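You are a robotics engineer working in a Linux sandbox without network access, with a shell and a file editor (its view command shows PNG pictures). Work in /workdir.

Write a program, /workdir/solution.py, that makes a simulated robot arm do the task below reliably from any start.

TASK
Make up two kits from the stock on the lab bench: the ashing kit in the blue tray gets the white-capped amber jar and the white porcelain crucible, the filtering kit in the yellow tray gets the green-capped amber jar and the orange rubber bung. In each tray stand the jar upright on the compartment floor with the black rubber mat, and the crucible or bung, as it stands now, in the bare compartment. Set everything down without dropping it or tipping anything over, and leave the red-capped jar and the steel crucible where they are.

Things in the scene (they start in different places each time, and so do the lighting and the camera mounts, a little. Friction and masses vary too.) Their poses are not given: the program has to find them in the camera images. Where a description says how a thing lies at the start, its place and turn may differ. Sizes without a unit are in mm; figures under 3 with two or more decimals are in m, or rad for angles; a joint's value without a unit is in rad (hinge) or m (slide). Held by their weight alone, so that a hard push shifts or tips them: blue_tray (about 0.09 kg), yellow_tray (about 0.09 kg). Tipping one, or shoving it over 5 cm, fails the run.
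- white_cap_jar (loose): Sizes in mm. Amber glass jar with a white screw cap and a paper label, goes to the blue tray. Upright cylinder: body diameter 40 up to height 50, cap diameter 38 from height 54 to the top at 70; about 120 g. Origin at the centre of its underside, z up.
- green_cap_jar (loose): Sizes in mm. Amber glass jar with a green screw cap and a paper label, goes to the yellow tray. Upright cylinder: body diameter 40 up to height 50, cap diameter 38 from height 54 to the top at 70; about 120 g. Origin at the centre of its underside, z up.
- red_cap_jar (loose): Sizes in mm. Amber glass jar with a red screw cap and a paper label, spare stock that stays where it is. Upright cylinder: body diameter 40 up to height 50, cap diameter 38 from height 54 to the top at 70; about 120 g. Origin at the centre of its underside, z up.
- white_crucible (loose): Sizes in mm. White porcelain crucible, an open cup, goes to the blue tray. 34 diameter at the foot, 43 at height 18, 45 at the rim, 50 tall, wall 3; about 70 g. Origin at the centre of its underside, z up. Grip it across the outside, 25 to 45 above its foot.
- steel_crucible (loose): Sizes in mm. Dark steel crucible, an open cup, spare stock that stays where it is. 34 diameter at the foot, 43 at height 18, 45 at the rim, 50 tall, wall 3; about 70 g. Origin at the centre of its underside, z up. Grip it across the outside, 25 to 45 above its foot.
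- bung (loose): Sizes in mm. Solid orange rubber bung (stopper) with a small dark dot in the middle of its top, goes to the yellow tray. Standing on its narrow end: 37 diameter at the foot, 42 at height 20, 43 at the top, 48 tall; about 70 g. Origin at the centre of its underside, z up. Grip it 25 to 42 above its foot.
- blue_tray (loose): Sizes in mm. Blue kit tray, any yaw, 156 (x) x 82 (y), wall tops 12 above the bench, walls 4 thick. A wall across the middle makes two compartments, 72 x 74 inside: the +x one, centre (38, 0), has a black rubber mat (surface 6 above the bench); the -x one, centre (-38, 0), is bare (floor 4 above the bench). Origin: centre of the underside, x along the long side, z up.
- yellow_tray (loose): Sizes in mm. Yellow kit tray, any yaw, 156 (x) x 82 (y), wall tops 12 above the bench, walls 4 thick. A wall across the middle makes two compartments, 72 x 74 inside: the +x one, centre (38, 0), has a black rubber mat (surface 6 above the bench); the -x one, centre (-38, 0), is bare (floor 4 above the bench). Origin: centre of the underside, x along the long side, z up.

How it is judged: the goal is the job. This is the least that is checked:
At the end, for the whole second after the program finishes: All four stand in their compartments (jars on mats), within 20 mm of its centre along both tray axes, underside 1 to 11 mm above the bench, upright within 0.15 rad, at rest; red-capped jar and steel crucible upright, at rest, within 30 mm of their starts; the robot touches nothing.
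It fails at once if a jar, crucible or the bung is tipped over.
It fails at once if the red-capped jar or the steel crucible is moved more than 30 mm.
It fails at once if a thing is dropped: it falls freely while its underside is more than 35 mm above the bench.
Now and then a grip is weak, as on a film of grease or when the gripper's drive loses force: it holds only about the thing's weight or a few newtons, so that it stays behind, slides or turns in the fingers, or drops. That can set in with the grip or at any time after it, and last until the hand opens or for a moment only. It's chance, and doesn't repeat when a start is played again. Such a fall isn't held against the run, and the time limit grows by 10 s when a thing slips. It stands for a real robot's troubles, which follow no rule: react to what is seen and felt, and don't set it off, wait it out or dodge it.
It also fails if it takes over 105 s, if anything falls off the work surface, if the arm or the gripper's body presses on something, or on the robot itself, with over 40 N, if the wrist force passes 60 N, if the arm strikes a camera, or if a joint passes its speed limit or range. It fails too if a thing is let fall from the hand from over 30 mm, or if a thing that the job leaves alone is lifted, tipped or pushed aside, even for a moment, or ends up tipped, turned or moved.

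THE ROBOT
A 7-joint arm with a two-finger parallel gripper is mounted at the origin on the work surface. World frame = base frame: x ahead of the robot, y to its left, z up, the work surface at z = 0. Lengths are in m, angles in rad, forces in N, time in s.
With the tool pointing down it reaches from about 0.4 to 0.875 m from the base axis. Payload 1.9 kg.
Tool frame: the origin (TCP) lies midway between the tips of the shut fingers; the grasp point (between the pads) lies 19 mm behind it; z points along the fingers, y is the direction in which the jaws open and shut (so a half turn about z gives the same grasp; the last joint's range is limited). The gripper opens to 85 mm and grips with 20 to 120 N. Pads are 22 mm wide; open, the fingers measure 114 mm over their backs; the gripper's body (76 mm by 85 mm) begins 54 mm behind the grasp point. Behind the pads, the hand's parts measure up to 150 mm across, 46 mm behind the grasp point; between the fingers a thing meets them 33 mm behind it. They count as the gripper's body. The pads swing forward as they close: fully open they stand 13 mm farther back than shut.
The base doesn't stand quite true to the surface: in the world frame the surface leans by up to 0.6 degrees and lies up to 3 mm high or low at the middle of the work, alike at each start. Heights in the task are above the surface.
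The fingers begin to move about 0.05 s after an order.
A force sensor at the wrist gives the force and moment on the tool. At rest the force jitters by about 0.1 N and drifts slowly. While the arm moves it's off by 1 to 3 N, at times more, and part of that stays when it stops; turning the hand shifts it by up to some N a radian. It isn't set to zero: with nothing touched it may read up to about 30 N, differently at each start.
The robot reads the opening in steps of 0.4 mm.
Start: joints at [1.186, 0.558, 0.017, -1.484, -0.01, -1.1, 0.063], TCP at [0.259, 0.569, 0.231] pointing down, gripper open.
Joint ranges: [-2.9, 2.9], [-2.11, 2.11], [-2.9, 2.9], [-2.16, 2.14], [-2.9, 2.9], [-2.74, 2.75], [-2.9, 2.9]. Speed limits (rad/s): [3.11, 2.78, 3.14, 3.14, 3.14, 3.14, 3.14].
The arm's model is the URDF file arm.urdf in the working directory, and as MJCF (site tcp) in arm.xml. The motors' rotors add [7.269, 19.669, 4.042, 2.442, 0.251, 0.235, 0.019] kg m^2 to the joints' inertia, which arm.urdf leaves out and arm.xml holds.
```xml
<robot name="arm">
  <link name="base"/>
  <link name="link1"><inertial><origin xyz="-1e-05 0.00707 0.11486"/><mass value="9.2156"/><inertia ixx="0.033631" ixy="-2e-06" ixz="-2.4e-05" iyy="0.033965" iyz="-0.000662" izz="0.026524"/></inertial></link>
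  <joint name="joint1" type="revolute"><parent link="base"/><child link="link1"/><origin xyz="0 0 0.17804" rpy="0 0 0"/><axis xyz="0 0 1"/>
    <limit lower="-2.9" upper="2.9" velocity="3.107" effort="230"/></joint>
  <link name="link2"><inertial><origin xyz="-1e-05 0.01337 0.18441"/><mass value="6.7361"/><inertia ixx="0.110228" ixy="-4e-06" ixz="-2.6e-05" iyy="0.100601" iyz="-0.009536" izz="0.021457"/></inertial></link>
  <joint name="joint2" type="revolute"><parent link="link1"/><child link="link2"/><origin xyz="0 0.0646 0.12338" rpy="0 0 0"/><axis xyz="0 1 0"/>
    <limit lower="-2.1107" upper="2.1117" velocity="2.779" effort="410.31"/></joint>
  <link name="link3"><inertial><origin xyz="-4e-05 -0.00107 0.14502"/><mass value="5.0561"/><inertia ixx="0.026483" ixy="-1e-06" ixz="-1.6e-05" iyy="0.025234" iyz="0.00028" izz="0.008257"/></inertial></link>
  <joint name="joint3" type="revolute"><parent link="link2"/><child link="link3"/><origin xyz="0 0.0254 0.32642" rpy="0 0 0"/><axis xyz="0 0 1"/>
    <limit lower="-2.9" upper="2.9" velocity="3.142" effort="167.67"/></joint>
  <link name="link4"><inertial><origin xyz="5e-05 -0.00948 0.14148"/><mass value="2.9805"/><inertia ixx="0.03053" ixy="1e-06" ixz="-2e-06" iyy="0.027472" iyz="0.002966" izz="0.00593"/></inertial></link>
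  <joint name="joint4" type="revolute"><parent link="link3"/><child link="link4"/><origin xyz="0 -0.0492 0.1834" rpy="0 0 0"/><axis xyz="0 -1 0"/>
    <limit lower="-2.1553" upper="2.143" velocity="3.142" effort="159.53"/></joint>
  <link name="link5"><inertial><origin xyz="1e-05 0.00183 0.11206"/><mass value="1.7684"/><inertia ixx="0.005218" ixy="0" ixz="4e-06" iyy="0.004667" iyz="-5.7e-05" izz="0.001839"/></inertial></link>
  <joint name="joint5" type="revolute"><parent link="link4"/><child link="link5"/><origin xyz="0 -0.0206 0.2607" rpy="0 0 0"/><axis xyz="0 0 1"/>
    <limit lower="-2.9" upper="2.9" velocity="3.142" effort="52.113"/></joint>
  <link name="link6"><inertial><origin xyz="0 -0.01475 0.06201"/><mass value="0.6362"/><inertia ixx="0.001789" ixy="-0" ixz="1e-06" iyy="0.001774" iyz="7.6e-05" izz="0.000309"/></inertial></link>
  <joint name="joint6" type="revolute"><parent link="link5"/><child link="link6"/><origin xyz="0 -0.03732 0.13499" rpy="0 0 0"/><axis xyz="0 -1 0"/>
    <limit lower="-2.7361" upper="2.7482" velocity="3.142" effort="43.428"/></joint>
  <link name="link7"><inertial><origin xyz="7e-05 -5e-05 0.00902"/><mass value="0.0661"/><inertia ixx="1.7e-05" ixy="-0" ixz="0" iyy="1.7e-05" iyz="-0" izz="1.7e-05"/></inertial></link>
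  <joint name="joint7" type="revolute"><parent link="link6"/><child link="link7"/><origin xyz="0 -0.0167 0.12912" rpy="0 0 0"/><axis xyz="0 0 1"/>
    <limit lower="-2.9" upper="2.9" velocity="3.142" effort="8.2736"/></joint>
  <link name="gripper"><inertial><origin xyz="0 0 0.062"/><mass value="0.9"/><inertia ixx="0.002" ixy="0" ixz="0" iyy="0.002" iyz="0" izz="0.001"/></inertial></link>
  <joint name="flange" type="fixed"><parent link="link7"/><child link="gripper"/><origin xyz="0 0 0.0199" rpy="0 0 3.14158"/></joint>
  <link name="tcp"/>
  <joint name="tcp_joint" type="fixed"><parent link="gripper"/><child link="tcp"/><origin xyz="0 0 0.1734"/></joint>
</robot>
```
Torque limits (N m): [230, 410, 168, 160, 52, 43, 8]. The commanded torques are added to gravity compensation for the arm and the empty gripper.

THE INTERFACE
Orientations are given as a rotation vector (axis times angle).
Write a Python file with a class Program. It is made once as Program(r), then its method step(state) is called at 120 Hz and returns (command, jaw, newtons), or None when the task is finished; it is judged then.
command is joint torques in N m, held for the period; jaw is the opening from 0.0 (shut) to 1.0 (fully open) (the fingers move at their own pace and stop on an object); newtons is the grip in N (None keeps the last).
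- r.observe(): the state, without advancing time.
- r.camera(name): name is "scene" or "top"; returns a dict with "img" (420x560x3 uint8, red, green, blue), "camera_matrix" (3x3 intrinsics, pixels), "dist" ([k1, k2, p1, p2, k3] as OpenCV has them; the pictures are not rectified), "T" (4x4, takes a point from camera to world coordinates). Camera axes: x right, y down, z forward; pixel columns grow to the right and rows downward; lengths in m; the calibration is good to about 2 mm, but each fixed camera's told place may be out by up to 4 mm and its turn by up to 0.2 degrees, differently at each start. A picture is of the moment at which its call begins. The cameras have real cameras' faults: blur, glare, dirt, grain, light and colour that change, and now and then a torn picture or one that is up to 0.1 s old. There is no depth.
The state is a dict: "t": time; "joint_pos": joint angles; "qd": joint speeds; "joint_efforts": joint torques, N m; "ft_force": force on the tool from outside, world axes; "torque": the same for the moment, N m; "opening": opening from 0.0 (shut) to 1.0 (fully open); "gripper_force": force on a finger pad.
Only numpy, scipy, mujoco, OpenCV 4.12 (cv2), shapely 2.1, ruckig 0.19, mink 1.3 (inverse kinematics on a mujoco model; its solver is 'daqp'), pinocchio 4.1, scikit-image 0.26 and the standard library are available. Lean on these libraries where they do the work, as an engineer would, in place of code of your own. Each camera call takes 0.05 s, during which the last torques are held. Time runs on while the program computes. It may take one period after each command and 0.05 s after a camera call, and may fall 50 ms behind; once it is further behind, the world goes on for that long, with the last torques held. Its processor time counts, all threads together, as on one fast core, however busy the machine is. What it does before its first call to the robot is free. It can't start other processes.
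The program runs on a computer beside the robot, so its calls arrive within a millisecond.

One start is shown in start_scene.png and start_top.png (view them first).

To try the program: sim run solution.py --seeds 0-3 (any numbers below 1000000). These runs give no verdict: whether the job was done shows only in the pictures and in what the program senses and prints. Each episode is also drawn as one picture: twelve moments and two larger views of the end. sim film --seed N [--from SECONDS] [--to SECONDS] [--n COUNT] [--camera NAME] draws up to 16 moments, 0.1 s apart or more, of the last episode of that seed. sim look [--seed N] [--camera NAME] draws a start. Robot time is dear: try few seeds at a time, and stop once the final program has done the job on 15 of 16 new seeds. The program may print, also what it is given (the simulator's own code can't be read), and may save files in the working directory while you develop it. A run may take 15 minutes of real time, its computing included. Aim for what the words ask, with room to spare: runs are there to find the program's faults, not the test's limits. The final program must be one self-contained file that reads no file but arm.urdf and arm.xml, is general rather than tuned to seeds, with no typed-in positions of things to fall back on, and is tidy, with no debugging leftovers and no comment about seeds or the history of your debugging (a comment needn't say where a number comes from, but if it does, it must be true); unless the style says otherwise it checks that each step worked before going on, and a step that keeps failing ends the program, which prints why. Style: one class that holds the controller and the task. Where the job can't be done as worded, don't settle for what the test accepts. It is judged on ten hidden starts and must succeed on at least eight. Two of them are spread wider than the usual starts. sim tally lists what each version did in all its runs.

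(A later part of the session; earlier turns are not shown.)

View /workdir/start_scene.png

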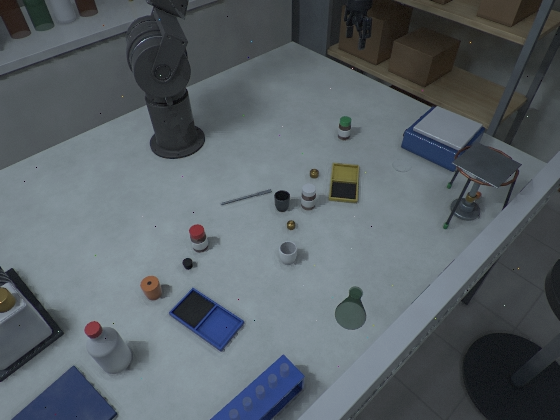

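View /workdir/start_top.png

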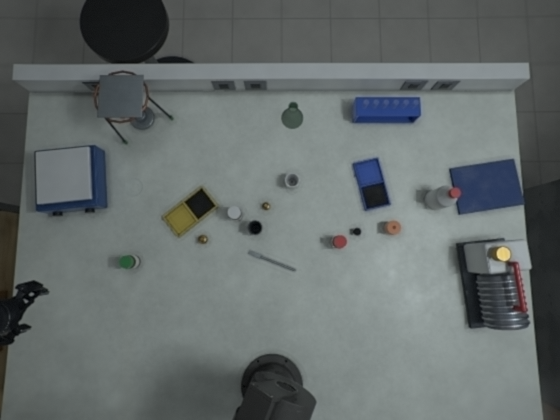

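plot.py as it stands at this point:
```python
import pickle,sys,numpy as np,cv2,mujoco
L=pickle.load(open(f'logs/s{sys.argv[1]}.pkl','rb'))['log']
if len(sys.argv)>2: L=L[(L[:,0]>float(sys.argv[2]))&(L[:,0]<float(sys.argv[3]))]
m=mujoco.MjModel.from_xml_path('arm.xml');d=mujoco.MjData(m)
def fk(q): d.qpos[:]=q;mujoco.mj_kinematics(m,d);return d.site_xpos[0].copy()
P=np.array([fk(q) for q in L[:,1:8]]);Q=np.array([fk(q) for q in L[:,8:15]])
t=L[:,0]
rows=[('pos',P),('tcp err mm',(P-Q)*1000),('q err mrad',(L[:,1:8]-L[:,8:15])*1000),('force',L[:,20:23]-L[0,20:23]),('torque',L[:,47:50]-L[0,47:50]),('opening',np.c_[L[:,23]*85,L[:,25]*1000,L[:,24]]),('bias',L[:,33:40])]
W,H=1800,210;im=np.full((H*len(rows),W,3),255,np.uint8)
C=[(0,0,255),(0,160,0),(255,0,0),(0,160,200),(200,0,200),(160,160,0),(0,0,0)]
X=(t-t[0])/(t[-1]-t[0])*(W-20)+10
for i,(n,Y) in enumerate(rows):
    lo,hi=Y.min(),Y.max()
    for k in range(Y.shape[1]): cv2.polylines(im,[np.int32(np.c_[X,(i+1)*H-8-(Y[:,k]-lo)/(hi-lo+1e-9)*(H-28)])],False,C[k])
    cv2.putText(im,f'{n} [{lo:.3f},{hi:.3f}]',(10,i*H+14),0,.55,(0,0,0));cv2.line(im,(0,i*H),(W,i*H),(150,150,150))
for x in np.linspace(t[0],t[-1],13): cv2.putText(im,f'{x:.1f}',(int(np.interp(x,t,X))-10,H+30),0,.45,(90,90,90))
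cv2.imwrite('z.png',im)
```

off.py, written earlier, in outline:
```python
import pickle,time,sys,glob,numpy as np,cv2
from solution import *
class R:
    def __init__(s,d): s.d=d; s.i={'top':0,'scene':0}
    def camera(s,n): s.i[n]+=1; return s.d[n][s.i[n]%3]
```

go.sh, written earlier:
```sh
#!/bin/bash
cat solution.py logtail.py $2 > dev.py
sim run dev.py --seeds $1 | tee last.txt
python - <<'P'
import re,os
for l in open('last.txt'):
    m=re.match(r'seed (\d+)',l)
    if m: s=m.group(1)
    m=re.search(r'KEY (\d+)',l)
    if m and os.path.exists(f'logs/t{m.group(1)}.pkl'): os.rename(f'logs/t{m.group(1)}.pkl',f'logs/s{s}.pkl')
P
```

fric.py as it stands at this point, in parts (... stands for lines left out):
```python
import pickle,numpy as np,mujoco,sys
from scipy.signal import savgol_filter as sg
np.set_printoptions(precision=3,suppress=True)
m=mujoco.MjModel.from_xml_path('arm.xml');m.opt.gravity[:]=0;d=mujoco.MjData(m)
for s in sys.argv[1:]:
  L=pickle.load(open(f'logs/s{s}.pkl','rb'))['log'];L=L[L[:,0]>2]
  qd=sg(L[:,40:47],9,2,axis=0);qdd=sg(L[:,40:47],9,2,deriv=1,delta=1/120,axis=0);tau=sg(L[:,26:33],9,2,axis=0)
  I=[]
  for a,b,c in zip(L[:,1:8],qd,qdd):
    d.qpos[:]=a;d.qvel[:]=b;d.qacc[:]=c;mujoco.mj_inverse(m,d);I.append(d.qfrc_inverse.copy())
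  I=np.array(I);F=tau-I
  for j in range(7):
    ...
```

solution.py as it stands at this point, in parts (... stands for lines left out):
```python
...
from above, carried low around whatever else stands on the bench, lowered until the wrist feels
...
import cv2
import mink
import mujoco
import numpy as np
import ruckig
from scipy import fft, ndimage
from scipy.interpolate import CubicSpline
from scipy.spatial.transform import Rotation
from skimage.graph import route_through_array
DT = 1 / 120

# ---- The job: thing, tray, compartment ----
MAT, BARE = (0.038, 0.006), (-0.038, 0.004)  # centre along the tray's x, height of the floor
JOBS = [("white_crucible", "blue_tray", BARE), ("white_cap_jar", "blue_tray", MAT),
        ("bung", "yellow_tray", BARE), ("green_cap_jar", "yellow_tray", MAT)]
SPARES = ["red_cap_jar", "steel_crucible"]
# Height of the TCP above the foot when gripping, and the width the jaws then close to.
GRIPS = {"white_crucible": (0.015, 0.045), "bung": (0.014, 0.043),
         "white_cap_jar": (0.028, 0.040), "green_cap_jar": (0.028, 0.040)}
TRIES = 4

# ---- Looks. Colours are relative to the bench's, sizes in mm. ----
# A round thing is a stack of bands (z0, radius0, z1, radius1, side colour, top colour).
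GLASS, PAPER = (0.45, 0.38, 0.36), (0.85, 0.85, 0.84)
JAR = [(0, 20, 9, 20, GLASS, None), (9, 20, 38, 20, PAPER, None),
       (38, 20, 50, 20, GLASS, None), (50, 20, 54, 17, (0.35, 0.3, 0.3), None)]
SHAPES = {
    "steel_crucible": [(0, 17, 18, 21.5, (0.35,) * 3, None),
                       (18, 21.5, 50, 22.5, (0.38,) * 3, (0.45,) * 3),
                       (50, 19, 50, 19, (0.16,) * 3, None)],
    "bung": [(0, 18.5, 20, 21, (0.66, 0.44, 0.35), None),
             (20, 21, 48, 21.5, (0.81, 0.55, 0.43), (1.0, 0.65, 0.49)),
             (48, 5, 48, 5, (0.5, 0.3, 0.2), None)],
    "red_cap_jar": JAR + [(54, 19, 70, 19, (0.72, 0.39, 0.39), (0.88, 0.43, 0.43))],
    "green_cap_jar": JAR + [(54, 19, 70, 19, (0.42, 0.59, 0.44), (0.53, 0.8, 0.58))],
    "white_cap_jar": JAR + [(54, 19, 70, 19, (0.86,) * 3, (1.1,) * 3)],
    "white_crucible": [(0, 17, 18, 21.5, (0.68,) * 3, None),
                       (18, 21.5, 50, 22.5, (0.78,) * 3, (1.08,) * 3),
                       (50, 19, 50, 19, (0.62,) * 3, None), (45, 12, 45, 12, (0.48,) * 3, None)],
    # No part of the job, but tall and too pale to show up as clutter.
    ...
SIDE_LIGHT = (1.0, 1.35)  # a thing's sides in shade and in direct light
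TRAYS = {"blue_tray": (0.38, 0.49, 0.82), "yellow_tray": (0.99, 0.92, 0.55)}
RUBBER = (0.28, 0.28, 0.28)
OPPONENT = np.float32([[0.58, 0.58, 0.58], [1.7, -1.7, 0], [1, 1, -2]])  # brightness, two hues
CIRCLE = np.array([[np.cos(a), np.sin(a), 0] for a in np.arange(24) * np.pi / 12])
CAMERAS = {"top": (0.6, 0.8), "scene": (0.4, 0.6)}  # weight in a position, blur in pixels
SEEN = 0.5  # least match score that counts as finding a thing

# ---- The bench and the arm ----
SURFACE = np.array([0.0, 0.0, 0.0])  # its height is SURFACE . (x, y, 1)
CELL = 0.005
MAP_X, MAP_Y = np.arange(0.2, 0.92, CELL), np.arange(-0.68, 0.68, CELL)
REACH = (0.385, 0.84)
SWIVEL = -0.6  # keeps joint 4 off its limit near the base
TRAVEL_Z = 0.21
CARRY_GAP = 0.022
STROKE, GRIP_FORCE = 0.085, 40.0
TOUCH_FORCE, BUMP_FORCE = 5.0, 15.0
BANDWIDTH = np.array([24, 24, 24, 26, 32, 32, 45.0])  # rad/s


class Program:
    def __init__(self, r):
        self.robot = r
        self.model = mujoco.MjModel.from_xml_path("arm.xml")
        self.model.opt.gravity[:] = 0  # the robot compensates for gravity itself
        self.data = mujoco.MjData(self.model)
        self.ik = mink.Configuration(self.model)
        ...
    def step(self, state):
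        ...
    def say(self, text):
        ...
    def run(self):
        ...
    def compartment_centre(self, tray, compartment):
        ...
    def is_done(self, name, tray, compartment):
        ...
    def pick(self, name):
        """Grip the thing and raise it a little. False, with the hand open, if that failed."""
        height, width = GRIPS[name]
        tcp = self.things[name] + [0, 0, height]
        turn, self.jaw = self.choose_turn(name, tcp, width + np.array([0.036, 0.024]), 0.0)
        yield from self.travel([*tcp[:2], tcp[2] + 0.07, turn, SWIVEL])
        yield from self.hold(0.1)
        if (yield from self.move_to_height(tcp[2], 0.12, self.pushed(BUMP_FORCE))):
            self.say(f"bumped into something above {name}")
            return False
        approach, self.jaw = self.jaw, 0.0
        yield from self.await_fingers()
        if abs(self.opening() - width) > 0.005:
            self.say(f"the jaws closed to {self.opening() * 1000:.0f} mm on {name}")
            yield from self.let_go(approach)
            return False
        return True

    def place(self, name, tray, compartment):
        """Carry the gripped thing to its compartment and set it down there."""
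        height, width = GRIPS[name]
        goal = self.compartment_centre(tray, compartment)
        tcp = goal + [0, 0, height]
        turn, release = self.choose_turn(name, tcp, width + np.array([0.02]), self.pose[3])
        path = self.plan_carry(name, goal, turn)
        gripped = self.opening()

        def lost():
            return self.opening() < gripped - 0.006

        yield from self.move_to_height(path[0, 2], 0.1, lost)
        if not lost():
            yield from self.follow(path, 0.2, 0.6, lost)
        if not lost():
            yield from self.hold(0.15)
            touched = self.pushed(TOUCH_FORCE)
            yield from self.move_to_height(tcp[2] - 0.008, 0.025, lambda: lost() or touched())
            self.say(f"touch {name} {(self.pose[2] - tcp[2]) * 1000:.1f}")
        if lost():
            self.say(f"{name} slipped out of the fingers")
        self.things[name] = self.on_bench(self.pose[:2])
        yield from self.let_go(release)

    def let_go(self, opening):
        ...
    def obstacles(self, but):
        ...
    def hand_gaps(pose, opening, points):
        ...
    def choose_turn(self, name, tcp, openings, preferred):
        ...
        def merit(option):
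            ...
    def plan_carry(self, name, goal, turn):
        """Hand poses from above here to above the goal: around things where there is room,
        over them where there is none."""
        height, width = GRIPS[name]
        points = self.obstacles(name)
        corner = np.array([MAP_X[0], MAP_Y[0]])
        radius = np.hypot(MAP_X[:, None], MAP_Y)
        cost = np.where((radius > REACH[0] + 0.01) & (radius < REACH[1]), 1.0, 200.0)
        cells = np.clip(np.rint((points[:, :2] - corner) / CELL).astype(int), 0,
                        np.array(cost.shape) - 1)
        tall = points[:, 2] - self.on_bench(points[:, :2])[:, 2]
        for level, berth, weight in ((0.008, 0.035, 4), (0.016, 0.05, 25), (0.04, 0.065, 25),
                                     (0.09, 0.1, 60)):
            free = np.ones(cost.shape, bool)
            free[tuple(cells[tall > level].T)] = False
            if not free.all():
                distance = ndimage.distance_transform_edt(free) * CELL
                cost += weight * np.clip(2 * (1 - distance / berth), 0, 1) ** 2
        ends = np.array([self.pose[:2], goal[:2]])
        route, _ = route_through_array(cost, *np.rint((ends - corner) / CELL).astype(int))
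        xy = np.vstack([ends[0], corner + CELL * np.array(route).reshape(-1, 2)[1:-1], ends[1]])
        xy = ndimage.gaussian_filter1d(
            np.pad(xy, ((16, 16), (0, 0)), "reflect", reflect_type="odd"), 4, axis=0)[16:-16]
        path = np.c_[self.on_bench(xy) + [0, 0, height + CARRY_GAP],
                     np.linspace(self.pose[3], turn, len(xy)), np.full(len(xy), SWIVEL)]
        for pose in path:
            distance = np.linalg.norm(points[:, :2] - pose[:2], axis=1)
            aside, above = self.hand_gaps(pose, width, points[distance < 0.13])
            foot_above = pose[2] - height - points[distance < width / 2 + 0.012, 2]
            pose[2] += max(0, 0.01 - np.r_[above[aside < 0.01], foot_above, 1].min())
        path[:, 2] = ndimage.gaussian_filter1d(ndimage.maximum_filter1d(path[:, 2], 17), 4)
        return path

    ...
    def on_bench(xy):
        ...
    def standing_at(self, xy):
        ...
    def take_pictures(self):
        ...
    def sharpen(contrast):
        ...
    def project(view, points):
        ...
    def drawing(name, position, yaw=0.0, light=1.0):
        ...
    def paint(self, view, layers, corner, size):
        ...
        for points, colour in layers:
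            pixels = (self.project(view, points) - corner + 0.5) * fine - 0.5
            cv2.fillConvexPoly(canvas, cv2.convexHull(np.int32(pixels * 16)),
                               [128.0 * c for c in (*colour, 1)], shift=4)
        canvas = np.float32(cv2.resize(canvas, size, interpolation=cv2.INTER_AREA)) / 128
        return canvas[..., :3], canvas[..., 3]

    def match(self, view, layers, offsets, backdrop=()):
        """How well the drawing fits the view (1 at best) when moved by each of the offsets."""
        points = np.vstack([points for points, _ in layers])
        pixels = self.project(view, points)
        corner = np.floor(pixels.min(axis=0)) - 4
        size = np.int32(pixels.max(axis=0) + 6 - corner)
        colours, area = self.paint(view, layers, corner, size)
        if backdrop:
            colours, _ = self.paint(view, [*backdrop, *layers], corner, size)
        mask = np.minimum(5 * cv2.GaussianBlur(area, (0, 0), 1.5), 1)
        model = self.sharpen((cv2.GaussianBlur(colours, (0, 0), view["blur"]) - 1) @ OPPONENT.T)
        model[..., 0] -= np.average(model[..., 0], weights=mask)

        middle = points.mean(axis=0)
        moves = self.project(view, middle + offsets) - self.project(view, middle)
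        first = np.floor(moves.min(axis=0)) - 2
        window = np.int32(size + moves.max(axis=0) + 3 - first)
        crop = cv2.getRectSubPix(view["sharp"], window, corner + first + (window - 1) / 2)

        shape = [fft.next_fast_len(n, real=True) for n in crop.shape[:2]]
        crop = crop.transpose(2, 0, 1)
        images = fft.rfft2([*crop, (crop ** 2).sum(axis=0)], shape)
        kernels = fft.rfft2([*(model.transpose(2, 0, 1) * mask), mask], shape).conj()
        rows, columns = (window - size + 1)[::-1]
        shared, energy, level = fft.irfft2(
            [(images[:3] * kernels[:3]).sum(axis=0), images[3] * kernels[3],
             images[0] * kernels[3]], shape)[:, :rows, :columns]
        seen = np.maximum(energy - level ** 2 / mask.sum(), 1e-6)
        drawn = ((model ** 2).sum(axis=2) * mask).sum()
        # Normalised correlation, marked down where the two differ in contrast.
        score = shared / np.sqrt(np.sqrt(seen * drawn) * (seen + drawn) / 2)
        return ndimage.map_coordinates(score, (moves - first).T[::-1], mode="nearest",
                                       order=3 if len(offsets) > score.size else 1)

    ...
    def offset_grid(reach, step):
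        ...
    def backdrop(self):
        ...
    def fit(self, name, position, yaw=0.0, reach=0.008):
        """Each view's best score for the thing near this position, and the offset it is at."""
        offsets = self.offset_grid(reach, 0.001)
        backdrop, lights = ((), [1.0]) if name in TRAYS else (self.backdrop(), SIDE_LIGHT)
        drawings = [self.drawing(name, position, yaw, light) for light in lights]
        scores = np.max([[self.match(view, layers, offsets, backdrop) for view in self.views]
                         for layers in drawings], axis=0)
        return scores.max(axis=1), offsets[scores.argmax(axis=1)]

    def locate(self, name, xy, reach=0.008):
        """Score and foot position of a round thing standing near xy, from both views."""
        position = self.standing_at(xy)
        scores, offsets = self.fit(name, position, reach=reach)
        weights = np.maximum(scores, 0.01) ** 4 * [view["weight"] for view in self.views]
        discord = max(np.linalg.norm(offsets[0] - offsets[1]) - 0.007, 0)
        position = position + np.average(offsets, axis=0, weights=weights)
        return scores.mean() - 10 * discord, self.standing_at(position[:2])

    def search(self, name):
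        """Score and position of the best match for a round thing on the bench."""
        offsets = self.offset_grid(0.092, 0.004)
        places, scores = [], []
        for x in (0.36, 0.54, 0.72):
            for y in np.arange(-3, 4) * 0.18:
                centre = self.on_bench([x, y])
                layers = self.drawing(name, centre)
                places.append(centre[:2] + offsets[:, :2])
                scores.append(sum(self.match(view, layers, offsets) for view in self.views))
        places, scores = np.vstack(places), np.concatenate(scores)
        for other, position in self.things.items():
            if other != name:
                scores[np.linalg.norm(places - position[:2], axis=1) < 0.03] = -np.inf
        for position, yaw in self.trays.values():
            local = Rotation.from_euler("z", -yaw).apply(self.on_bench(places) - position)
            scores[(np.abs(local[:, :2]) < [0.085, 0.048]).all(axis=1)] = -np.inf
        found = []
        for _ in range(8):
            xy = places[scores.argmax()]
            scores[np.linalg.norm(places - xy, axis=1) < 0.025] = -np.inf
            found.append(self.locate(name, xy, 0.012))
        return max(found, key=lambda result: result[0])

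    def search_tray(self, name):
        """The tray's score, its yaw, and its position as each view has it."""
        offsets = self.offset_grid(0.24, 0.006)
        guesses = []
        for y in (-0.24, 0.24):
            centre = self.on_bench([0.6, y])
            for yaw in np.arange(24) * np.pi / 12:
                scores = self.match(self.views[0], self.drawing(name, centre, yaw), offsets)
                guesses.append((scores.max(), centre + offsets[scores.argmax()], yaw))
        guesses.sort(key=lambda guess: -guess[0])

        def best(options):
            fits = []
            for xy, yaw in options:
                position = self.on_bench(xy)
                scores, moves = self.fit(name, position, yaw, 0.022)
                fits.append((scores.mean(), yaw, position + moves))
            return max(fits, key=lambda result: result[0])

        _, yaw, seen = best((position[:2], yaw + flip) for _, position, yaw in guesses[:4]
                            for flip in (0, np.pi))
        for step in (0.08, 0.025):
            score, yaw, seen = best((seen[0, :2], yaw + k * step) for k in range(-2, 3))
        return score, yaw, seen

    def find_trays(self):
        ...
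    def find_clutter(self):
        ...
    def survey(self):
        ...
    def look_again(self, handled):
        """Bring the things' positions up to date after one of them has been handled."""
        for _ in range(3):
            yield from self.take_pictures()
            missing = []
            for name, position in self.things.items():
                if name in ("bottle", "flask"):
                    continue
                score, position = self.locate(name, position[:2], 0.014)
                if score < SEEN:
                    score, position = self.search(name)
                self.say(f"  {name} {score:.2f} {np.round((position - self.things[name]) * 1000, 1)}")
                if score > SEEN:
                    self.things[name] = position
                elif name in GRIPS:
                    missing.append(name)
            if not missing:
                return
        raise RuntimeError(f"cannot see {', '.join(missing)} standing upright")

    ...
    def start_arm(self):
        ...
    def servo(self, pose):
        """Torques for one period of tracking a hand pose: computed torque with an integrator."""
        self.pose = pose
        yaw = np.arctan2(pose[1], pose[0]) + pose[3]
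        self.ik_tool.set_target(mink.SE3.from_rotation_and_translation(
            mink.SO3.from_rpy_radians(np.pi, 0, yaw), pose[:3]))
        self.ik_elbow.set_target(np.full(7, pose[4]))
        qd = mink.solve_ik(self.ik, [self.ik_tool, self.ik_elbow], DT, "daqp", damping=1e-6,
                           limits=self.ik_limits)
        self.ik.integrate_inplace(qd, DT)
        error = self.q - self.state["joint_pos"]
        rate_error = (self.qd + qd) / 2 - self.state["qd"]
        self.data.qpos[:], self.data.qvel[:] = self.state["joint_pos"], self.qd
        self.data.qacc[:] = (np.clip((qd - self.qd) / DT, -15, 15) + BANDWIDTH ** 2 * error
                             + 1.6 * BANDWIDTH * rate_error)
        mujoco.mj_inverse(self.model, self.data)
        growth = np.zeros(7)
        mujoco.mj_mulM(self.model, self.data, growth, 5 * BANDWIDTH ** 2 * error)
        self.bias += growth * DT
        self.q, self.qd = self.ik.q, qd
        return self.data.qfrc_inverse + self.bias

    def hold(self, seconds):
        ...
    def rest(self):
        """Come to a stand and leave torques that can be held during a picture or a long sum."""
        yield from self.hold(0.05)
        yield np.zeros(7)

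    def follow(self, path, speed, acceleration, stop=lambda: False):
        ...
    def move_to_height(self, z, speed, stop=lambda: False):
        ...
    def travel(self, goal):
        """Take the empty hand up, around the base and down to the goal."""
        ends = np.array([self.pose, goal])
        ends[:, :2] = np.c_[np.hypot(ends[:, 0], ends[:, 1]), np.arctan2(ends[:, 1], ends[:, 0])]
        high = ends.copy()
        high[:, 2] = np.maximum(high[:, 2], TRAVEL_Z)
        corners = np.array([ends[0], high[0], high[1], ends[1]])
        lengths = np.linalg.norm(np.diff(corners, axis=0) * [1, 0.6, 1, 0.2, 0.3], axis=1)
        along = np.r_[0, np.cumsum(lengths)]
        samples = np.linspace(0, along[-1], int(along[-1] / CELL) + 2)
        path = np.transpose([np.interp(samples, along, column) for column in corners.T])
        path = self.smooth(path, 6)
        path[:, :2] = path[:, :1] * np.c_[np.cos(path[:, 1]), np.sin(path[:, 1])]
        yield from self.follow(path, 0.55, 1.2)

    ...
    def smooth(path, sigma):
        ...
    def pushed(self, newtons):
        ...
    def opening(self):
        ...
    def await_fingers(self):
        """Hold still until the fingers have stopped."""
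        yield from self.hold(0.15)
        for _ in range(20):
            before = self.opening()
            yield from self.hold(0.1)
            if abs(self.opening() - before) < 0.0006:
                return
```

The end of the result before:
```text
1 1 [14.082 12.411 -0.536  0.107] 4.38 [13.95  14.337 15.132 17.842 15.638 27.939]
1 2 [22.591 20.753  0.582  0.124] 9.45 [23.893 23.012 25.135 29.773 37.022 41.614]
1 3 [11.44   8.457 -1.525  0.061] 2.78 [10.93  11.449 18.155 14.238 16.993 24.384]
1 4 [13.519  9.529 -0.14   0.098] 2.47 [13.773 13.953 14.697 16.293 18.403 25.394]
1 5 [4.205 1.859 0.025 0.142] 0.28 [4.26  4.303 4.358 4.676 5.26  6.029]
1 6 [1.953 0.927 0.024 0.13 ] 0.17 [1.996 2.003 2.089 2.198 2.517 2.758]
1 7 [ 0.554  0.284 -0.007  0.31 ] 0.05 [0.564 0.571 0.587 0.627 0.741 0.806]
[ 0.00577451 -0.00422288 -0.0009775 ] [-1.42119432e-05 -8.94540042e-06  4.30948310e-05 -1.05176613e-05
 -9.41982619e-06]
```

```bash
cd /workdir; python - <<'E'
s=open('solution.py').read()
def rep(a,b):
    global s
    assert s.count(a)==1,a
    s=s.replace(a,b)
rep("SURFACE = np.array([0.0, 0.0, 0.0])  # its height is SURFACE . (x, y, 1)","SURFACE = np.array([0.0058, -0.0042, -0.001])  # height = SURFACE . (x, y, 1), measured by touch")
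rep("45.0])  # rad/s\n","""45.0])  # rad/s
DRY_FRICTION = np.array([13.0, 21.0, 10.5, 12.5, 3.9, 1.8, 0.52])  # N m
VISCOUS_FRICTION = np.array([11.0, 19.0, 8.0, 9.0, 1.8, 0.9, 0.28])  # N m s/rad
""")
rep("self.bias += growth * DT","self.bias += (growth - 1.5 * self.bias) * DT")
rep("return self.data.qfrc_inverse + self.bias","friction = DRY_FRICTION * np.tanh(qd / 0.003) + VISCOUS_FRICTION * qd\n        return self.data.qfrc_inverse + friction + self.bias")
rep("0.085, 40.0","0.085, 30.0"); rep("TRAVEL_Z = 0.21","TRAVEL_Z = 0.22")
rep("self.smooth(path, 6)","self.smooth(path, 9)"); rep("follow(path, 0.55, 1.2)","follow(path, 0.5, 1.2)")
rep("""        xy = ndimage.gaussian_filter1d(
            np.pad(xy, ((16, 16), (0, 0)), "reflect", reflect_type="odd"), 4, axis=0)[16:-16]
""","        xy = self.smooth(xy, 4)\n")
rep("""            yield from self.hold(0.15)
            touched""","""            yield from self.move_to_height(tcp[2] + 0.018, 0.06, lost)
            yield from self.hold(0.15)
            touched""")
rep("tcp[2] - 0.008, 0.025","tcp[2] - 0.006, 0.012")
rep("tcp[2], 0.12,","tcp[2], 0.09,")
rep("""        path = self.plan_carry""","""        yield from self.hold(0.05)
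        path = self.plan_carry""")
open('solution.py','w').write(s)
E
time ./go.sh 1-2; python plot.py 1; ls pics
```

View /workdir/z.png

```text
seed 1: ran (51.48 s, 1.23 s of it while the program computed)
  peaks (forces smoothed over 0.04 s; joint_speed as a share of its limit): {'wrist_N': 18.11, 'joint_speed': 0.36}
  printed:
    KEY 12741034
      9.4 s  touch white_crucible 0.3
     13.4 s    steel_crucible 0.92 [-0.3  0.  -0. ]
     13.4 s    bung 0.95 [0.7 0.  0. ]
     13.4 s    red_cap_jar 0.95 [-0.6 -0.4 -0. ]
     13.4 s    green_cap_jar 0.87 [0.3 0.3 0. ]
     13.4 s    white_cap_jar 0.87 [-0.4 -0.2 -0. ]
     13.4 s    white_crucible 0.83 [-2.7  2.7  4. ]
     22.2 s  touch white_cap_jar -1.4
     26.0 s    steel_crucible 0.92 [0.4 0.  0. ]
     26.0 s    bung 0.95 [-0.3  0.  -0. ]
     26.0 s    red_cap_jar 0.95 [ 0.4  0.6 -0. ]
     26.0 s    green_cap_jar 0.86 [ 0.   0.2 -0. ]
     26.0 s    white_cap_jar 0.88 [-3.  5.  6.]
     26.0 s    white_crucible 0.84 [0. 0. 0.]
     35.1 s  touch bung -0.8
     38.4 s    steel_crucible 0.92 [-0.3  0.  -0. ]
     38.4 s    bung 0.95 [1.4 4.  4. ]
     38.4 s    red_cap_jar 0.95 [ 0.  -0.4  0. ]
     38.4 s    green_cap_jar 0.86 [ 0.  -0.5  0. ]
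     38.4 s    white_cap_jar 0.92 [0. 0. 0.]
     38.4 s    white_crucible 0.84 [0. 0. 0.]
     46.5 s  touch green_cap_jar 0.1
     49.9 s    steel_crucible 0.92 [0.4 0.  0. ]
     49.9 s    bung 0.95 [ 0.   0.6 -0. ]
     49.9 s    red_cap_jar 0.95 [0. 0. 0.]
     49.9 s    green_cap_jar 0.86 [0.2 4.4 6. ]
     49.9 s    white_cap_jar 0.93 [0. 0. 0.]
     49.9 s    white_crucible 0.84 [0. 0. 0.]
     49.9 s  both kits are made up
seed 2: ran (52.28 s, 1.07 s of it while the program computed)
  peaks (forces smoothed over 0.04 s; joint_speed as a share of its limit): {'wrist_N': 19.12, 'joint_speed': 0.28}
  printed:
    KEY 3410756
      9.0 s  touch white_crucible 0.1
     12.3 s    steel_crucible 0.86 [0. 0. 0.]
     12.3 s    bung 0.96 [0. 0. 0.]
     12.3 s    red_cap_jar 0.88 [-0.4 -0.2 -0. ]
     12.3 s    green_cap_jar 0.87 [-0.3  0.  -0. ]
     12.3 s    white_cap_jar 0.87 [0.5 0.5 0. ]
     12.3 s    white_crucible 0.77 [0.7 1.7 4. ]
     23.1 s  touch white_cap_jar -0.1
     26.4 s    steel_crucible 0.86 [0. 0. 0.]
     26.4 s    bung 0.96 [0. 0. 0.]
     26.4 s    red_cap_jar 0.88 [0.6 0.4 0. ]
     26.4 s    green_cap_jar 0.86 [-0.3  0.3 -0. ]
     26.4 s    white_cap_jar 0.88 [1.5 3.  6. ]
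     26.4 s    white_crucible 0.77 [-0.3 -0.3 -0. ]
     34.2 s  touch bung -0.0
     38.4 s    steel_crucible 0.86 [0. 0. 0.]
     38.4 s    bung 0.91 [1.3 2.3 4. ]
     38.4 s    red_cap_jar 0.88 [-0.4 -0.2 -0. ]
     38.4 s    green_cap_jar 0.86 [ 0.  -0.7  0. ]
     38.4 s    white_cap_jar 0.88 [-0.5  0.  -0. ]
     38.4 s    white_crucible 0.77 [ 0.4  0.7 -0. ]
     46.7 s  touch green_cap_jar -0.2
     50.9 s    steel_crucible 0.86 [0. 0. 0.]
     50.9 s    bung 0.93 [ 0.   0.6 -0. ]
     50.9 s    red_cap_jar 0.88 [ 0.6 -0.2  0. ]
     50.9 s    green_cap_jar 0.88 [1.4 1.3 6. ]
     50.9 s    white_cap_jar 0.88 [0.5 0.  0. ]
     50.9 s    white_crucible 0.77 [-0.3 -0.3 -0. ]
     50.9 s  both kits are made up
seed 1 drawn, picture: /workdir/pics/film_19_1.png
seed 2 drawn, picture: /workdir/pics/film_19_2.png
2 run
film_17_1.png
film_19_1.png
film_19_2.png
look_1.png

real	2m49.707s
user	0m0.111s
sys	0m0.074s
```

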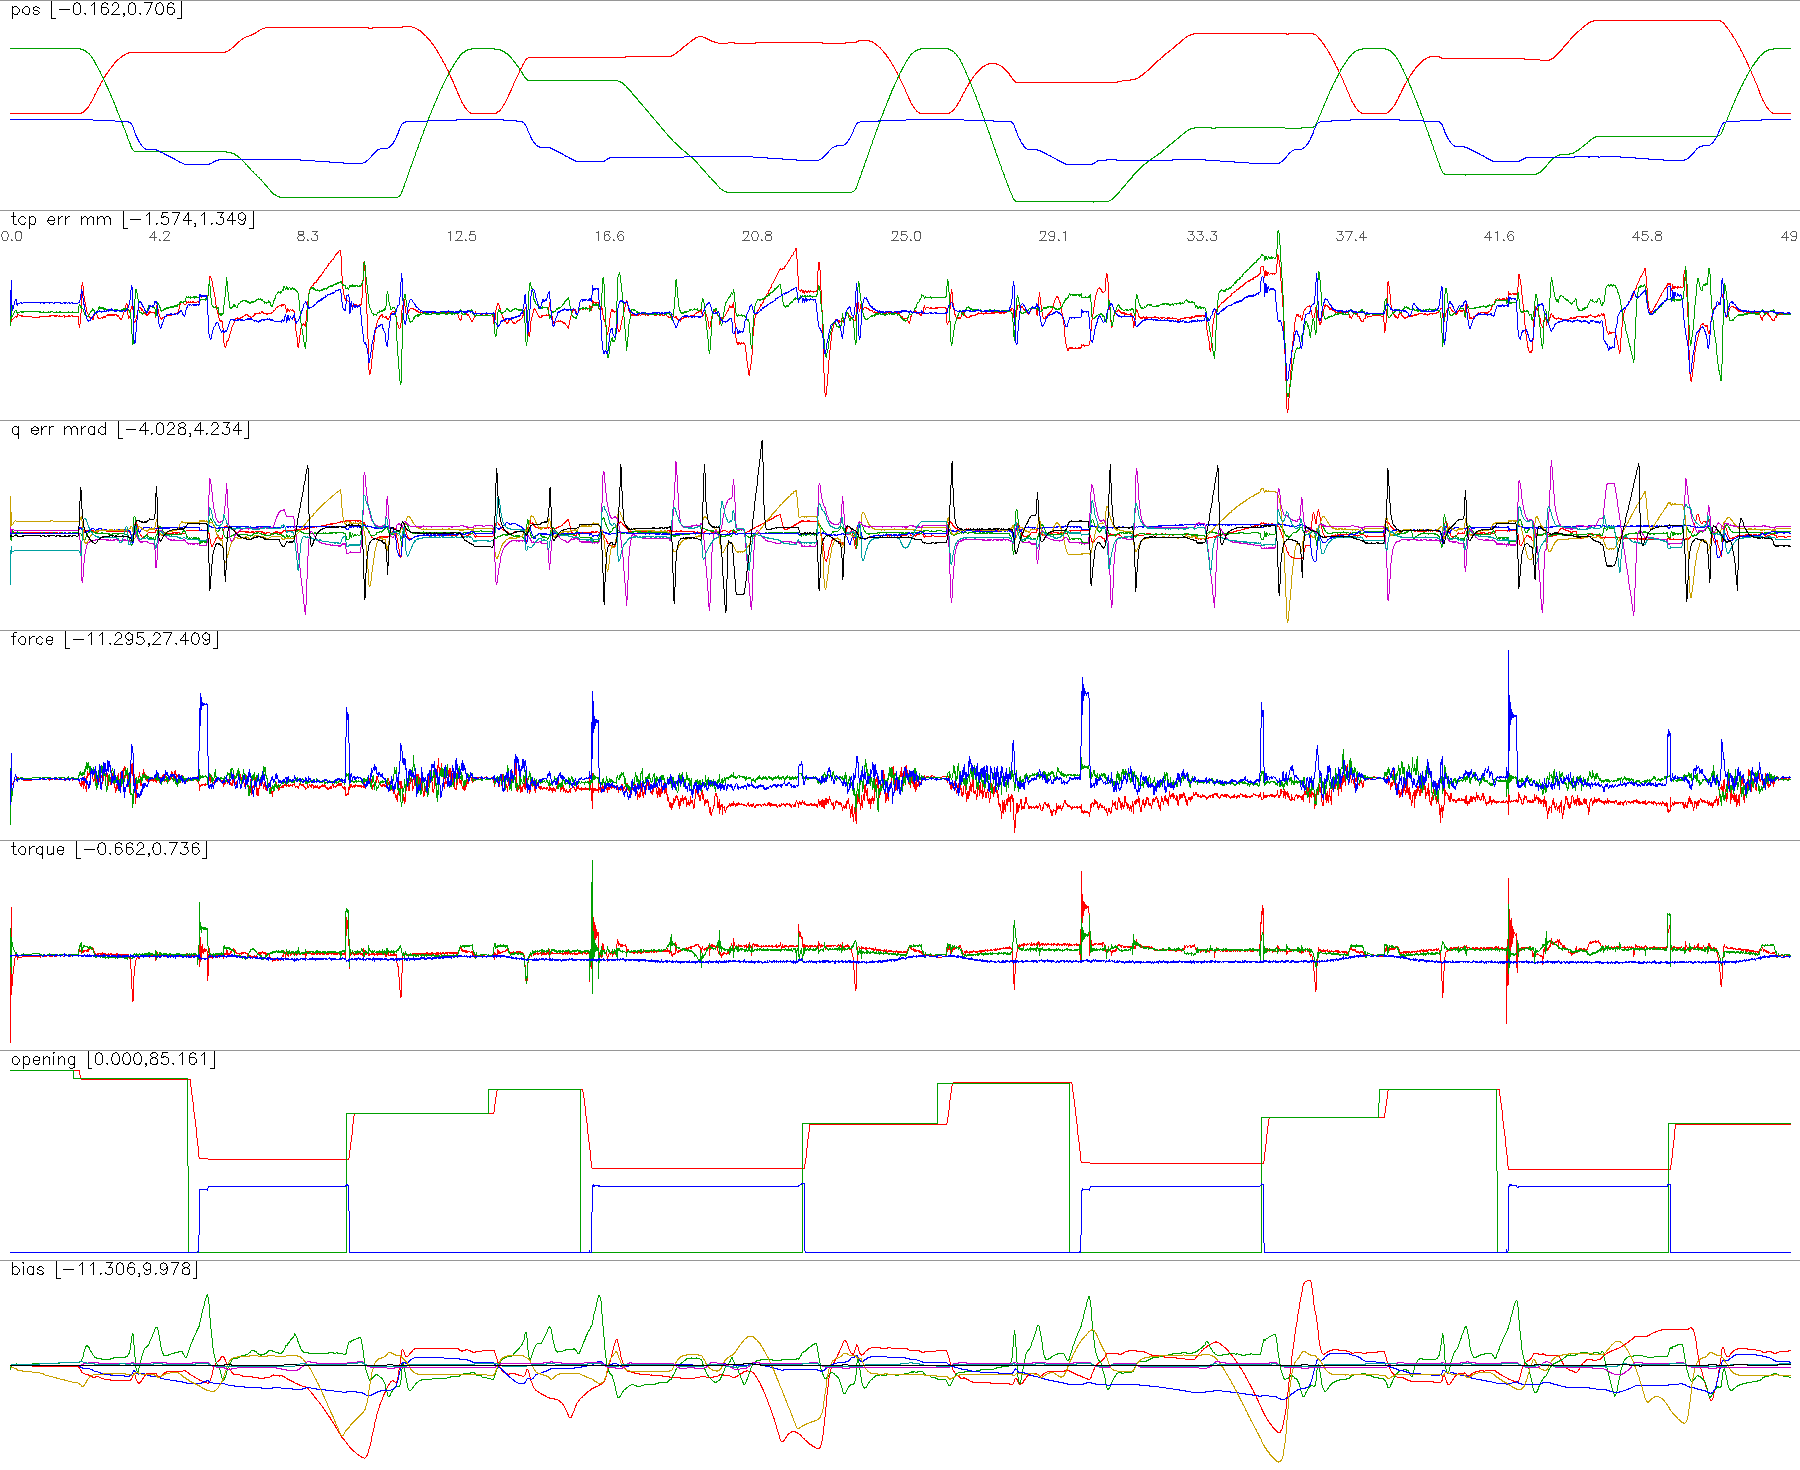

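View /workdir/pics/film_19_1.png

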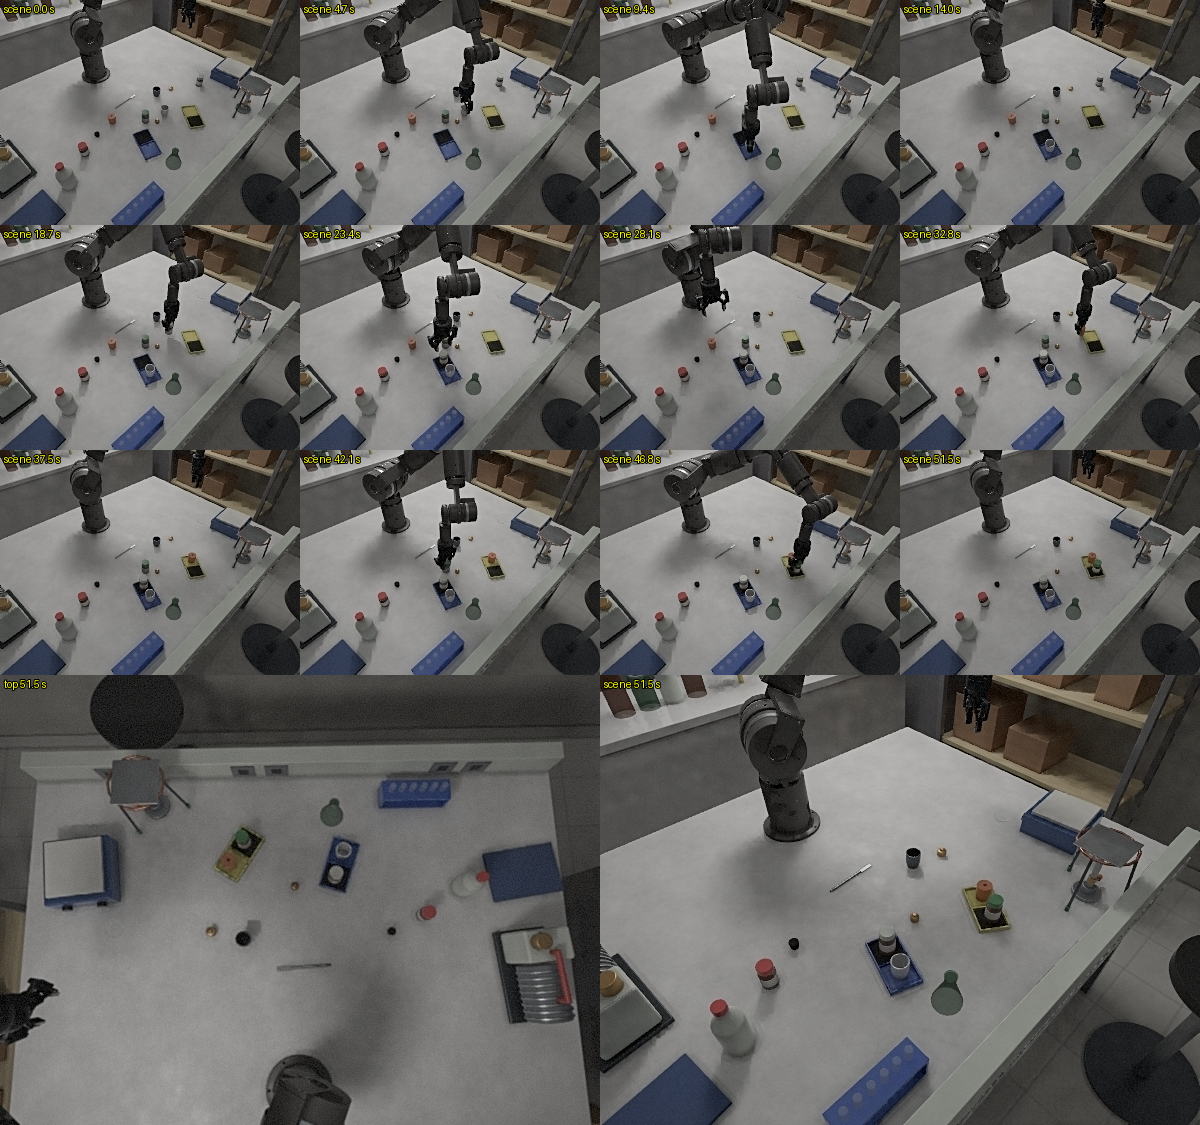

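```bash
cd /workdir; python - <<'E'
s=open('solution.py').read()
def rep(a,b):
    global s
    assert s.count(a)==1,a
    s=s.replace(a,b)
rep("CARRY_GAP = 0.022\n","CARRY_GAP = 0.014  # under a thing that has slid down to the fingertips\n")
rep('''# Height of the TCP above the foot when gripping, and the width the jaws then close to.
GRIPS = {"white_crucible": (0.015, 0.045), "bung": (0.014, 0.043),
         "white_cap_jar": (0.028, 0.040), "green_cap_jar": (0.028, 0.040)}''',
'''# Height of the TCP above the foot when gripping, width between the pads, height of the thing.
GRIPS = {"white_crucible": (0.016, 0.045, 0.050), "bung": (0.015, 0.043, 0.048),
         "white_cap_jar": (0.027, 0.040, 0.070), "green_cap_jar": (0.027, 0.040, 0.070)}''')
rep("""        height, width = GRIPS[name]
        tcp = self.things""","""        height, width, _ = GRIPS[name]
        tcp = self.things""")
rep("""        height, width = GRIPS[name]
        goal""","""        height, width, length = GRIPS[name]
        goal""")
rep("""        height, width = GRIPS[name]
        points""","""        _, width, length = GRIPS[name]
        points""")
rep("height + CARRY_GAP","length + CARRY_GAP")
rep("""pose[2] - height - points[distance < width / 2 + 0.012, 2]""","""pose[2] - length - points[distance < width / 2 + 0.012, 2] + 0.008""")
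rep("tcp[2] + 0.018, 0.06","goal[2] + length, 0.08")
rep("tcp[2] - 0.006, 0.012","tcp[2] - 0.005, 0.017")
rep("follow(path, 0.2, 0.6","follow(path, 0.18, 0.5")
rep("path[0, 2], 0.1, lost)","path[0, 2], 0.08, lost)\n        yield from self.hold(0.2)")
# null test
rep("def match(self, view, layers, offsets, backdrop=()):","def match(self, view, layers, offsets, scene=None):")
rep("""        if backdrop:
            colours, _ = self.paint(view, [*backdrop, *layers], corner, size)""","""        if scene:
            colours, _ = self.paint(view, scene, corner, size)""")
rep("""self.match(view, layers, offsets, backdrop) for view in self.views]
                         for layers in drawings]""","""self.match(view, layers, offsets, backdrop + layers)
                          for view in self.views] for layers in drawings]""")
rep("((), [1.0]) if","([], [1.0]) if")
rep("""        return scores.mean() - 10 * discord, self.standing_at(position[:2])
""","""        position = self.standing_at(position[:2])
        # A tray alone can resemble a thing standing on it, so the thing has to fit better.
        empty = np.mean([self.match(view, self.drawing(name, position), np.zeros((1, 3)),
                                    self.backdrop()) for view in self.views])
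        self.dbg = scores, empty
        return scores.mean() - 10 * discord - max(empty + 0.15 - scores.mean(), 0) * 3, position
""")
rep("drawn = ((model ** 2).sum(axis=2) * mask).sum()","drawn = ((model ** 2).sum(axis=2) * mask).sum() + 1e-6")
rep("""                if score < SEEN:
                    score, position = self.search(name)
""","""                if score < SEEN:
                    score, position = self.search_near(name, self.things[name][:2])
                if score < SEEN:
                    score, position = self.search(name)
""")
rep("""    def search_tray(""","""    def search_near(self, name, xy):
        \"\"\"The same around a point, on the trays as well.\"\"\"
        found = [self.locate(name, xy + offset[:2], 0.012)
                 for offset in self.offset_grid(0.06, 0.02)]
        return max(found, key=lambda result: result[0])

    def search_tray(""")
rep("""                self.say(f"  {name} {score""","""                if name == handled or score < 0.7 or np.linalg.norm(position - self.things[name]) > 0.002: self.say(f"  {name} {score""")
open('solution.py','w').write(s)
E
sed -i 's/h,w=GRIPS/h,w,_=GRIPS/' off.py
cat > nul.py <<'E'
from off import *
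for s in range(16):
    p=load(s)
    for _ in p.survey(): pass
    o=[]
    for n,t,c in JOBS:
        sc=p.locate(n,p.compartment_centre(t,c)[:2],.014)[0]; o.append(f'{sc:.2f}({p.dbg[0].mean():.2f},{p.dbg[1]:.2f})')
    print(s,*o,'flask',*p.search('flask'))
    if s in(1,2):
        sh=pickle.load(open(f'logs/s{s}.pkl','rb'))['shots'][-6:]
        p.robot=R({n:[c for _,m,c in sh if m==n] for n in CAMERAS})
        for _ in p.take_pictures(): pass
        for n,t,c in JOBS:
            sc=p.locate(n,p.compartment_centre(t,c)[:2],.014)[0]; print('   full',sc,p.dbg)
E
OMP_NUM_THREADS=1 python nul.py
```

```text
0 -0.99(0.48,0.82) -1.19(0.31,0.65) -0.06(0.83,0.94) -1.49(0.26,0.69) flask 0.92639816 [ 0.777 -0.097  0.004]
1 -1.21(0.46,0.86) -1.17(0.41,0.75) -0.17(0.80,0.95) -1.22(0.45,0.85) flask 0.9334936 [ 0.789 -0.11   0.004]
   full 0.8311399 (array([0.849, 0.813], dtype=float32), np.float32(0.34716946))
   full 0.8915198 (array([0.944, 0.839], dtype=float32), np.float32(0.3298269))
   full 0.8222889 (array([0.964, 0.917], dtype=float32), np.float32(0.82976604))
   full 0.8644758 (array([0.874, 0.855], dtype=float32), np.float32(0.37709445))
2 -1.41(0.47,0.91) -1.47(0.44,0.90) 0.06(0.84,0.90) -1.53(0.35,0.82) flask 0.88297796 [ 0.793 -0.097  0.004]
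   full 0.76722145 (array([0.819, 0.716], dtype=float32), np.float32(0.2874407))
   full 0.8764272 (array([0.948, 0.805], dtype=float32), np.float32(0.35039562))
   full 0.65288544 (array([0.946, 0.894], dtype=float32), np.float32(0.8588766))
   full 0.8759123 (array([0.918, 0.834], dtype=float32), np.float32(0.26784444))
3 -1.61(0.44,0.96) -1.44(0.34,0.78) 0.00(0.87,0.97) -1.31(0.39,0.81) flask 0.89396226 [ 0.763 -0.099  0.004]
4 -1.53(0.46,0.97) -1.24(0.45,0.85) -0.02(0.85,0.96) -1.41(0.30,0.70) flask 0.93598396 [ 0.786 -0.1    0.004]
5 -1.64(0.42,0.96) -1.66(0.23,0.70) 0.03(0.81,0.92) -1.39(0.26,0.66) flask 0.8993874 [ 0.798 -0.104  0.004]
6 -1.50(0.47,0.97) -1.56(0.34,0.82) -0.04(0.84,0.94) -1.20(0.36,0.73) flask 0.32651914166287266 [0.441 0.184 0.001]
7 -1.67(0.43,0.97) -1.58(0.31,0.77) -0.05(0.85,0.97) -1.74(0.35,0.90) flask 0.895218 [ 0.802 -0.125  0.004]
8 -1.59(0.47,0.97) -1.26(0.39,0.79) -0.17(0.80,0.96) -1.17(0.41,0.77) flask 0.9246297 [ 0.789 -0.12   0.004]
9 -1.24(0.46,0.81) -1.90(0.32,0.90) 0.08(0.79,0.86) -1.83(0.27,0.82) flask 0.9009286 [ 0.802 -0.128  0.004]
10 -1.59(0.45,0.97) -1.28(0.43,0.85) -0.04(0.76,0.83) -1.67(0.34,0.83) flask 0.8909818 [ 0.824 -0.109  0.004]
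11 -1.50(0.46,0.96) -1.09(0.37,0.70) -0.19(0.81,0.95) -1.82(0.33,0.89) flask 0.5589448 [ 0.824 -0.128  0.004]
12 -1.52(0.45,0.95) -1.72(0.32,0.84) -0.10(0.85,0.98) -1.45(0.38,0.83) flask 0.94357055 [ 0.816 -0.1    0.004]
13 -1.57(0.45,0.97) -1.87(0.33,0.89) 0.03(0.85,0.96) -1.52(0.39,0.88) flask 0.91858363 [ 0.822 -0.064  0.004]
14 -1.54(0.45,0.93) -1.33(0.38,0.80) 0.05(0.87,0.97) -1.61(0.36,0.87) flask 0.9151164 [ 0.783 -0.075  0.004]
15 -1.67(0.45,0.98) -1.25(0.43,0.84) -0.20(0.83,0.98) -1.55(0.43,0.92) flask 0.91542965 [ 0.762 -0.122  0.004]
```

```bash
cd /workdir; python - <<'E'
s=open('solution.py').read()
def rep(a,b):
    global s
    assert s.count(a)==1,a
    s=s.replace(a,b)
rep("""        self.dbg = scores, empty
        return scores.mean() - 10 * discord - max(empty + 0.15 - scores.mean(), 0) * 3, position
""","""        return scores.mean() - 10 * discord if scores.mean() > empty else 0.0, position
""")
rep("(0.36, 0.54, 0.72)","(0.3, 0.48, 0.66, 0.84)")
rep("""        for other, position in self.things.items():
""","""        scores[np.abs(np.linalg.norm(places, axis=1) - 0.62) > 0.27] = -np.inf
        for other, position in self.things.items():
""")
open('solution.py','w').write(s)
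E
OMP_NUM_THREADS=1 python off.py 6 11 13 10; time ./go.sh 10-15
```

```text
6 5.1s steel_cru 0.91/0.45 bung 0.96/0.76 red_cap_j 0.95/0.65 green_cap 0.91/0.29 white_cap 0.85/0.41 white_cru 0.82/0.51 flask 0.90/0.33 bottle 0.89/0.63 [0.6 2.1] rmin 0.472
11 5.8s steel_cru 0.92/0.47 bung 0.94/0.78 red_cap_j 0.88/0.54 green_cap 0.85/0.30 white_cap 0.79/0.46 white_cru 0.84/0.50 flask 0.93/0.29 bottle 0.81/0.59 [ 0.  -1.2] rmin 0.437
13 5.7s steel_cru 0.94/0.46 bung 0.95/0.72 red_cap_j 0.94/0.61 green_cap 0.80/0.39 white_cap 0.86/0.38 white_cru 0.84/0.47 flask 0.92/0.25 bottle 0.95/0.60 [-3.  0.] rmin 0.486
10 5.2s steel_cru 0.90/0.46 bung 0.94/0.74 red_cap_j 0.95/0.63 green_cap 0.87/0.39 white_cap 0.81/0.43 white_cru 0.77/0.47 flask 0.92/0.39 bottle 0.89/0.61 [1.5 2.7] rmin 0.527
seed 10: ran (60.71 s, 1.41 s of it while the program computed)
  peaks (forces smoothed over 0.04 s; joint_speed as a share of its limit): {'wrist_N': 18.68, 'joint_speed': 0.34}
  printed:
    KEY 29509137
     13.3 s  touch white_crucible -0.2
     16.5 s    white_crucible 0.84 [1.5 1.5 4. ]
     27.0 s  touch white_cap_jar -0.2
     30.1 s    white_cap_jar 0.92 [1.3 1.4 6. ]
     42.0 s  touch bung 0.0
     46.1 s    bung 0.89 [-1.7  0.   4. ]
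     55.4 s  touch green_cap_jar -0.4
     59.2 s    green_cap_jar 0.90 [0. 1. 6.]
     59.2 s  both kits are made up
seed 11: ran (61.24 s, 1.47 s of it while the program computed)
  peaks (forces smoothed over 0.04 s; joint_speed as a share of its limit): {'wrist_N': 33.01, 'joint_speed': 0.33}
  printed:
    KEY 67987681
     12.2 s  touch white_crucible -0.1
     15.6 s    white_crucible 0.85 [0.8 2.6 4. ]
     26.1 s  touch white_cap_jar -0.4
     29.3 s    white_cap_jar 0.91 [-0.3 -1.   6. ]
     40.6 s  touch bung -0.4
     44.6 s    bung 0.95 [-0.1 -2.2  4. ]
     55.8 s  touch green_cap_jar -0.2
     59.8 s    green_cap_jar 0.92 [-2.  -0.3  6. ]
     59.8 s  both kits are made up
seed 12: ran (63.02 s, 1.81 s of it while the program computed)
  peaks (forces smoothed over 0.04 s; joint_speed as a share of its limit): {'wrist_N': 20.02, 'joint_speed': 0.32}
  printed:
    KEY 36324427
     13.8 s  touch white_crucible -0.4
     17.7 s    white_crucible 0.80 [1.7 0.3 4. ]
     27.3 s  touch white_cap_jar -0.0
     31.2 s    white_cap_jar 0.94 [0.9 0.1 6. ]
     41.9 s  touch bung -0.2
     45.4 s    bung 0.96 [ 2.  -1.4  4. ]
     58.1 s  touch green_cap_jar -0.3
     61.6 s    green_cap_jar 0.86 [2.2 1.4 6. ]
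     61.6 s  both kits are made up
seed 13: ran (60.42 s, 1.71 s of it while the program computed)
  peaks (forces smoothed over 0.04 s; joint_speed as a share of its limit): {'wrist_N': 20.21, 'joint_speed': 0.29}
  printed:
    KEY 22458314
     11.7 s  touch white_crucible -0.4
     15.7 s    white_crucible 0.87 [1.  1.6 4. ]
     27.8 s  touch white_cap_jar -5.0
     32.0 s    white_cap_jar 0.93 [0.6 1.4 6. ]
     42.6 s  touch bung -0.1
     46.1 s    bung 0.94 [1.  0.3 4. ]
     55.6 s  touch green_cap_jar -0.4
     58.9 s    green_cap_jar 0.90 [0.  0.7 6. ]
     58.9 s  both kits are made up
seed 14: ran (63.47 s, 1.48 s of it while the program computed)
  peaks (forces smoothed over 0.04 s; joint_speed as a share of its limit): {'wrist_N': 19.62, 'joint_speed': 0.41}
  printed:
    KEY 56216928
     12.5 s  touch white_crucible 0.0
     16.8 s    green_cap_jar 0.67 [0.1 0.  0. ]
     16.8 s    white_crucible 0.83 [-2.  2.  4.]
     27.0 s  touch white_cap_jar -0.4
     31.1 s    green_cap_jar 0.66 [0. 0. 0.]
     31.1 s    white_cap_jar 0.93 [2.3 1.4 6. ]
     40.7 s  touch bung -0.1
     44.0 s    bung 0.96 [-0.2  4.   4. ]
     44.0 s    green_cap_jar 0.67 [0. 0. 0.]
     58.8 s  touch green_cap_jar -5.0
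     62.0 s    green_cap_jar 0.85 [-1.3  6.3  6. ]
     62.0 s  both kits are made up
seed 15: ran (59.52 s, 1.82 s of it while the program computed)
  peaks (forces smoothed over 0.04 s; joint_speed as a share of its limit): {'wrist_N': 23.96, 'joint_speed': 0.32}
  printed:
    KEY 19479983
     16.2 s  touch white_crucible 0.0
     19.2 s    white_crucible 0.86 [1.5 2.5 4. ]
     28.0 s  touch white_cap_jar -0.4
     31.0 s    white_cap_jar 0.91 [0.4 3.3 6. ]
     40.5 s  touch bung -0.7
     44.2 s    bung 0.97 [1.4 1.6 4. ]
     54.2 s  touch green_cap_jar -0.0
     58.1 s    green_cap_jar 0.89 [0.7 1.3 6. ]
     58.1 s  both kits are made up
seed 10 drawn, picture: /workdir/pics/film_25_10.png
seed 11 drawn, picture: /workdir/pics/film_25_11.png
seed 12 drawn, picture: /workdir/pics/film_25_12.png
seed 13 drawn, picture: /workdir/pics/film_25_13.png
seed 14 drawn, picture: /workdir/pics/film_25_14.png
seed 15 drawn, picture: /workdir/pics/film_25_15.png
6 run

real	7m14.823s
user	0m0.105s
sys	0m0.065s
```

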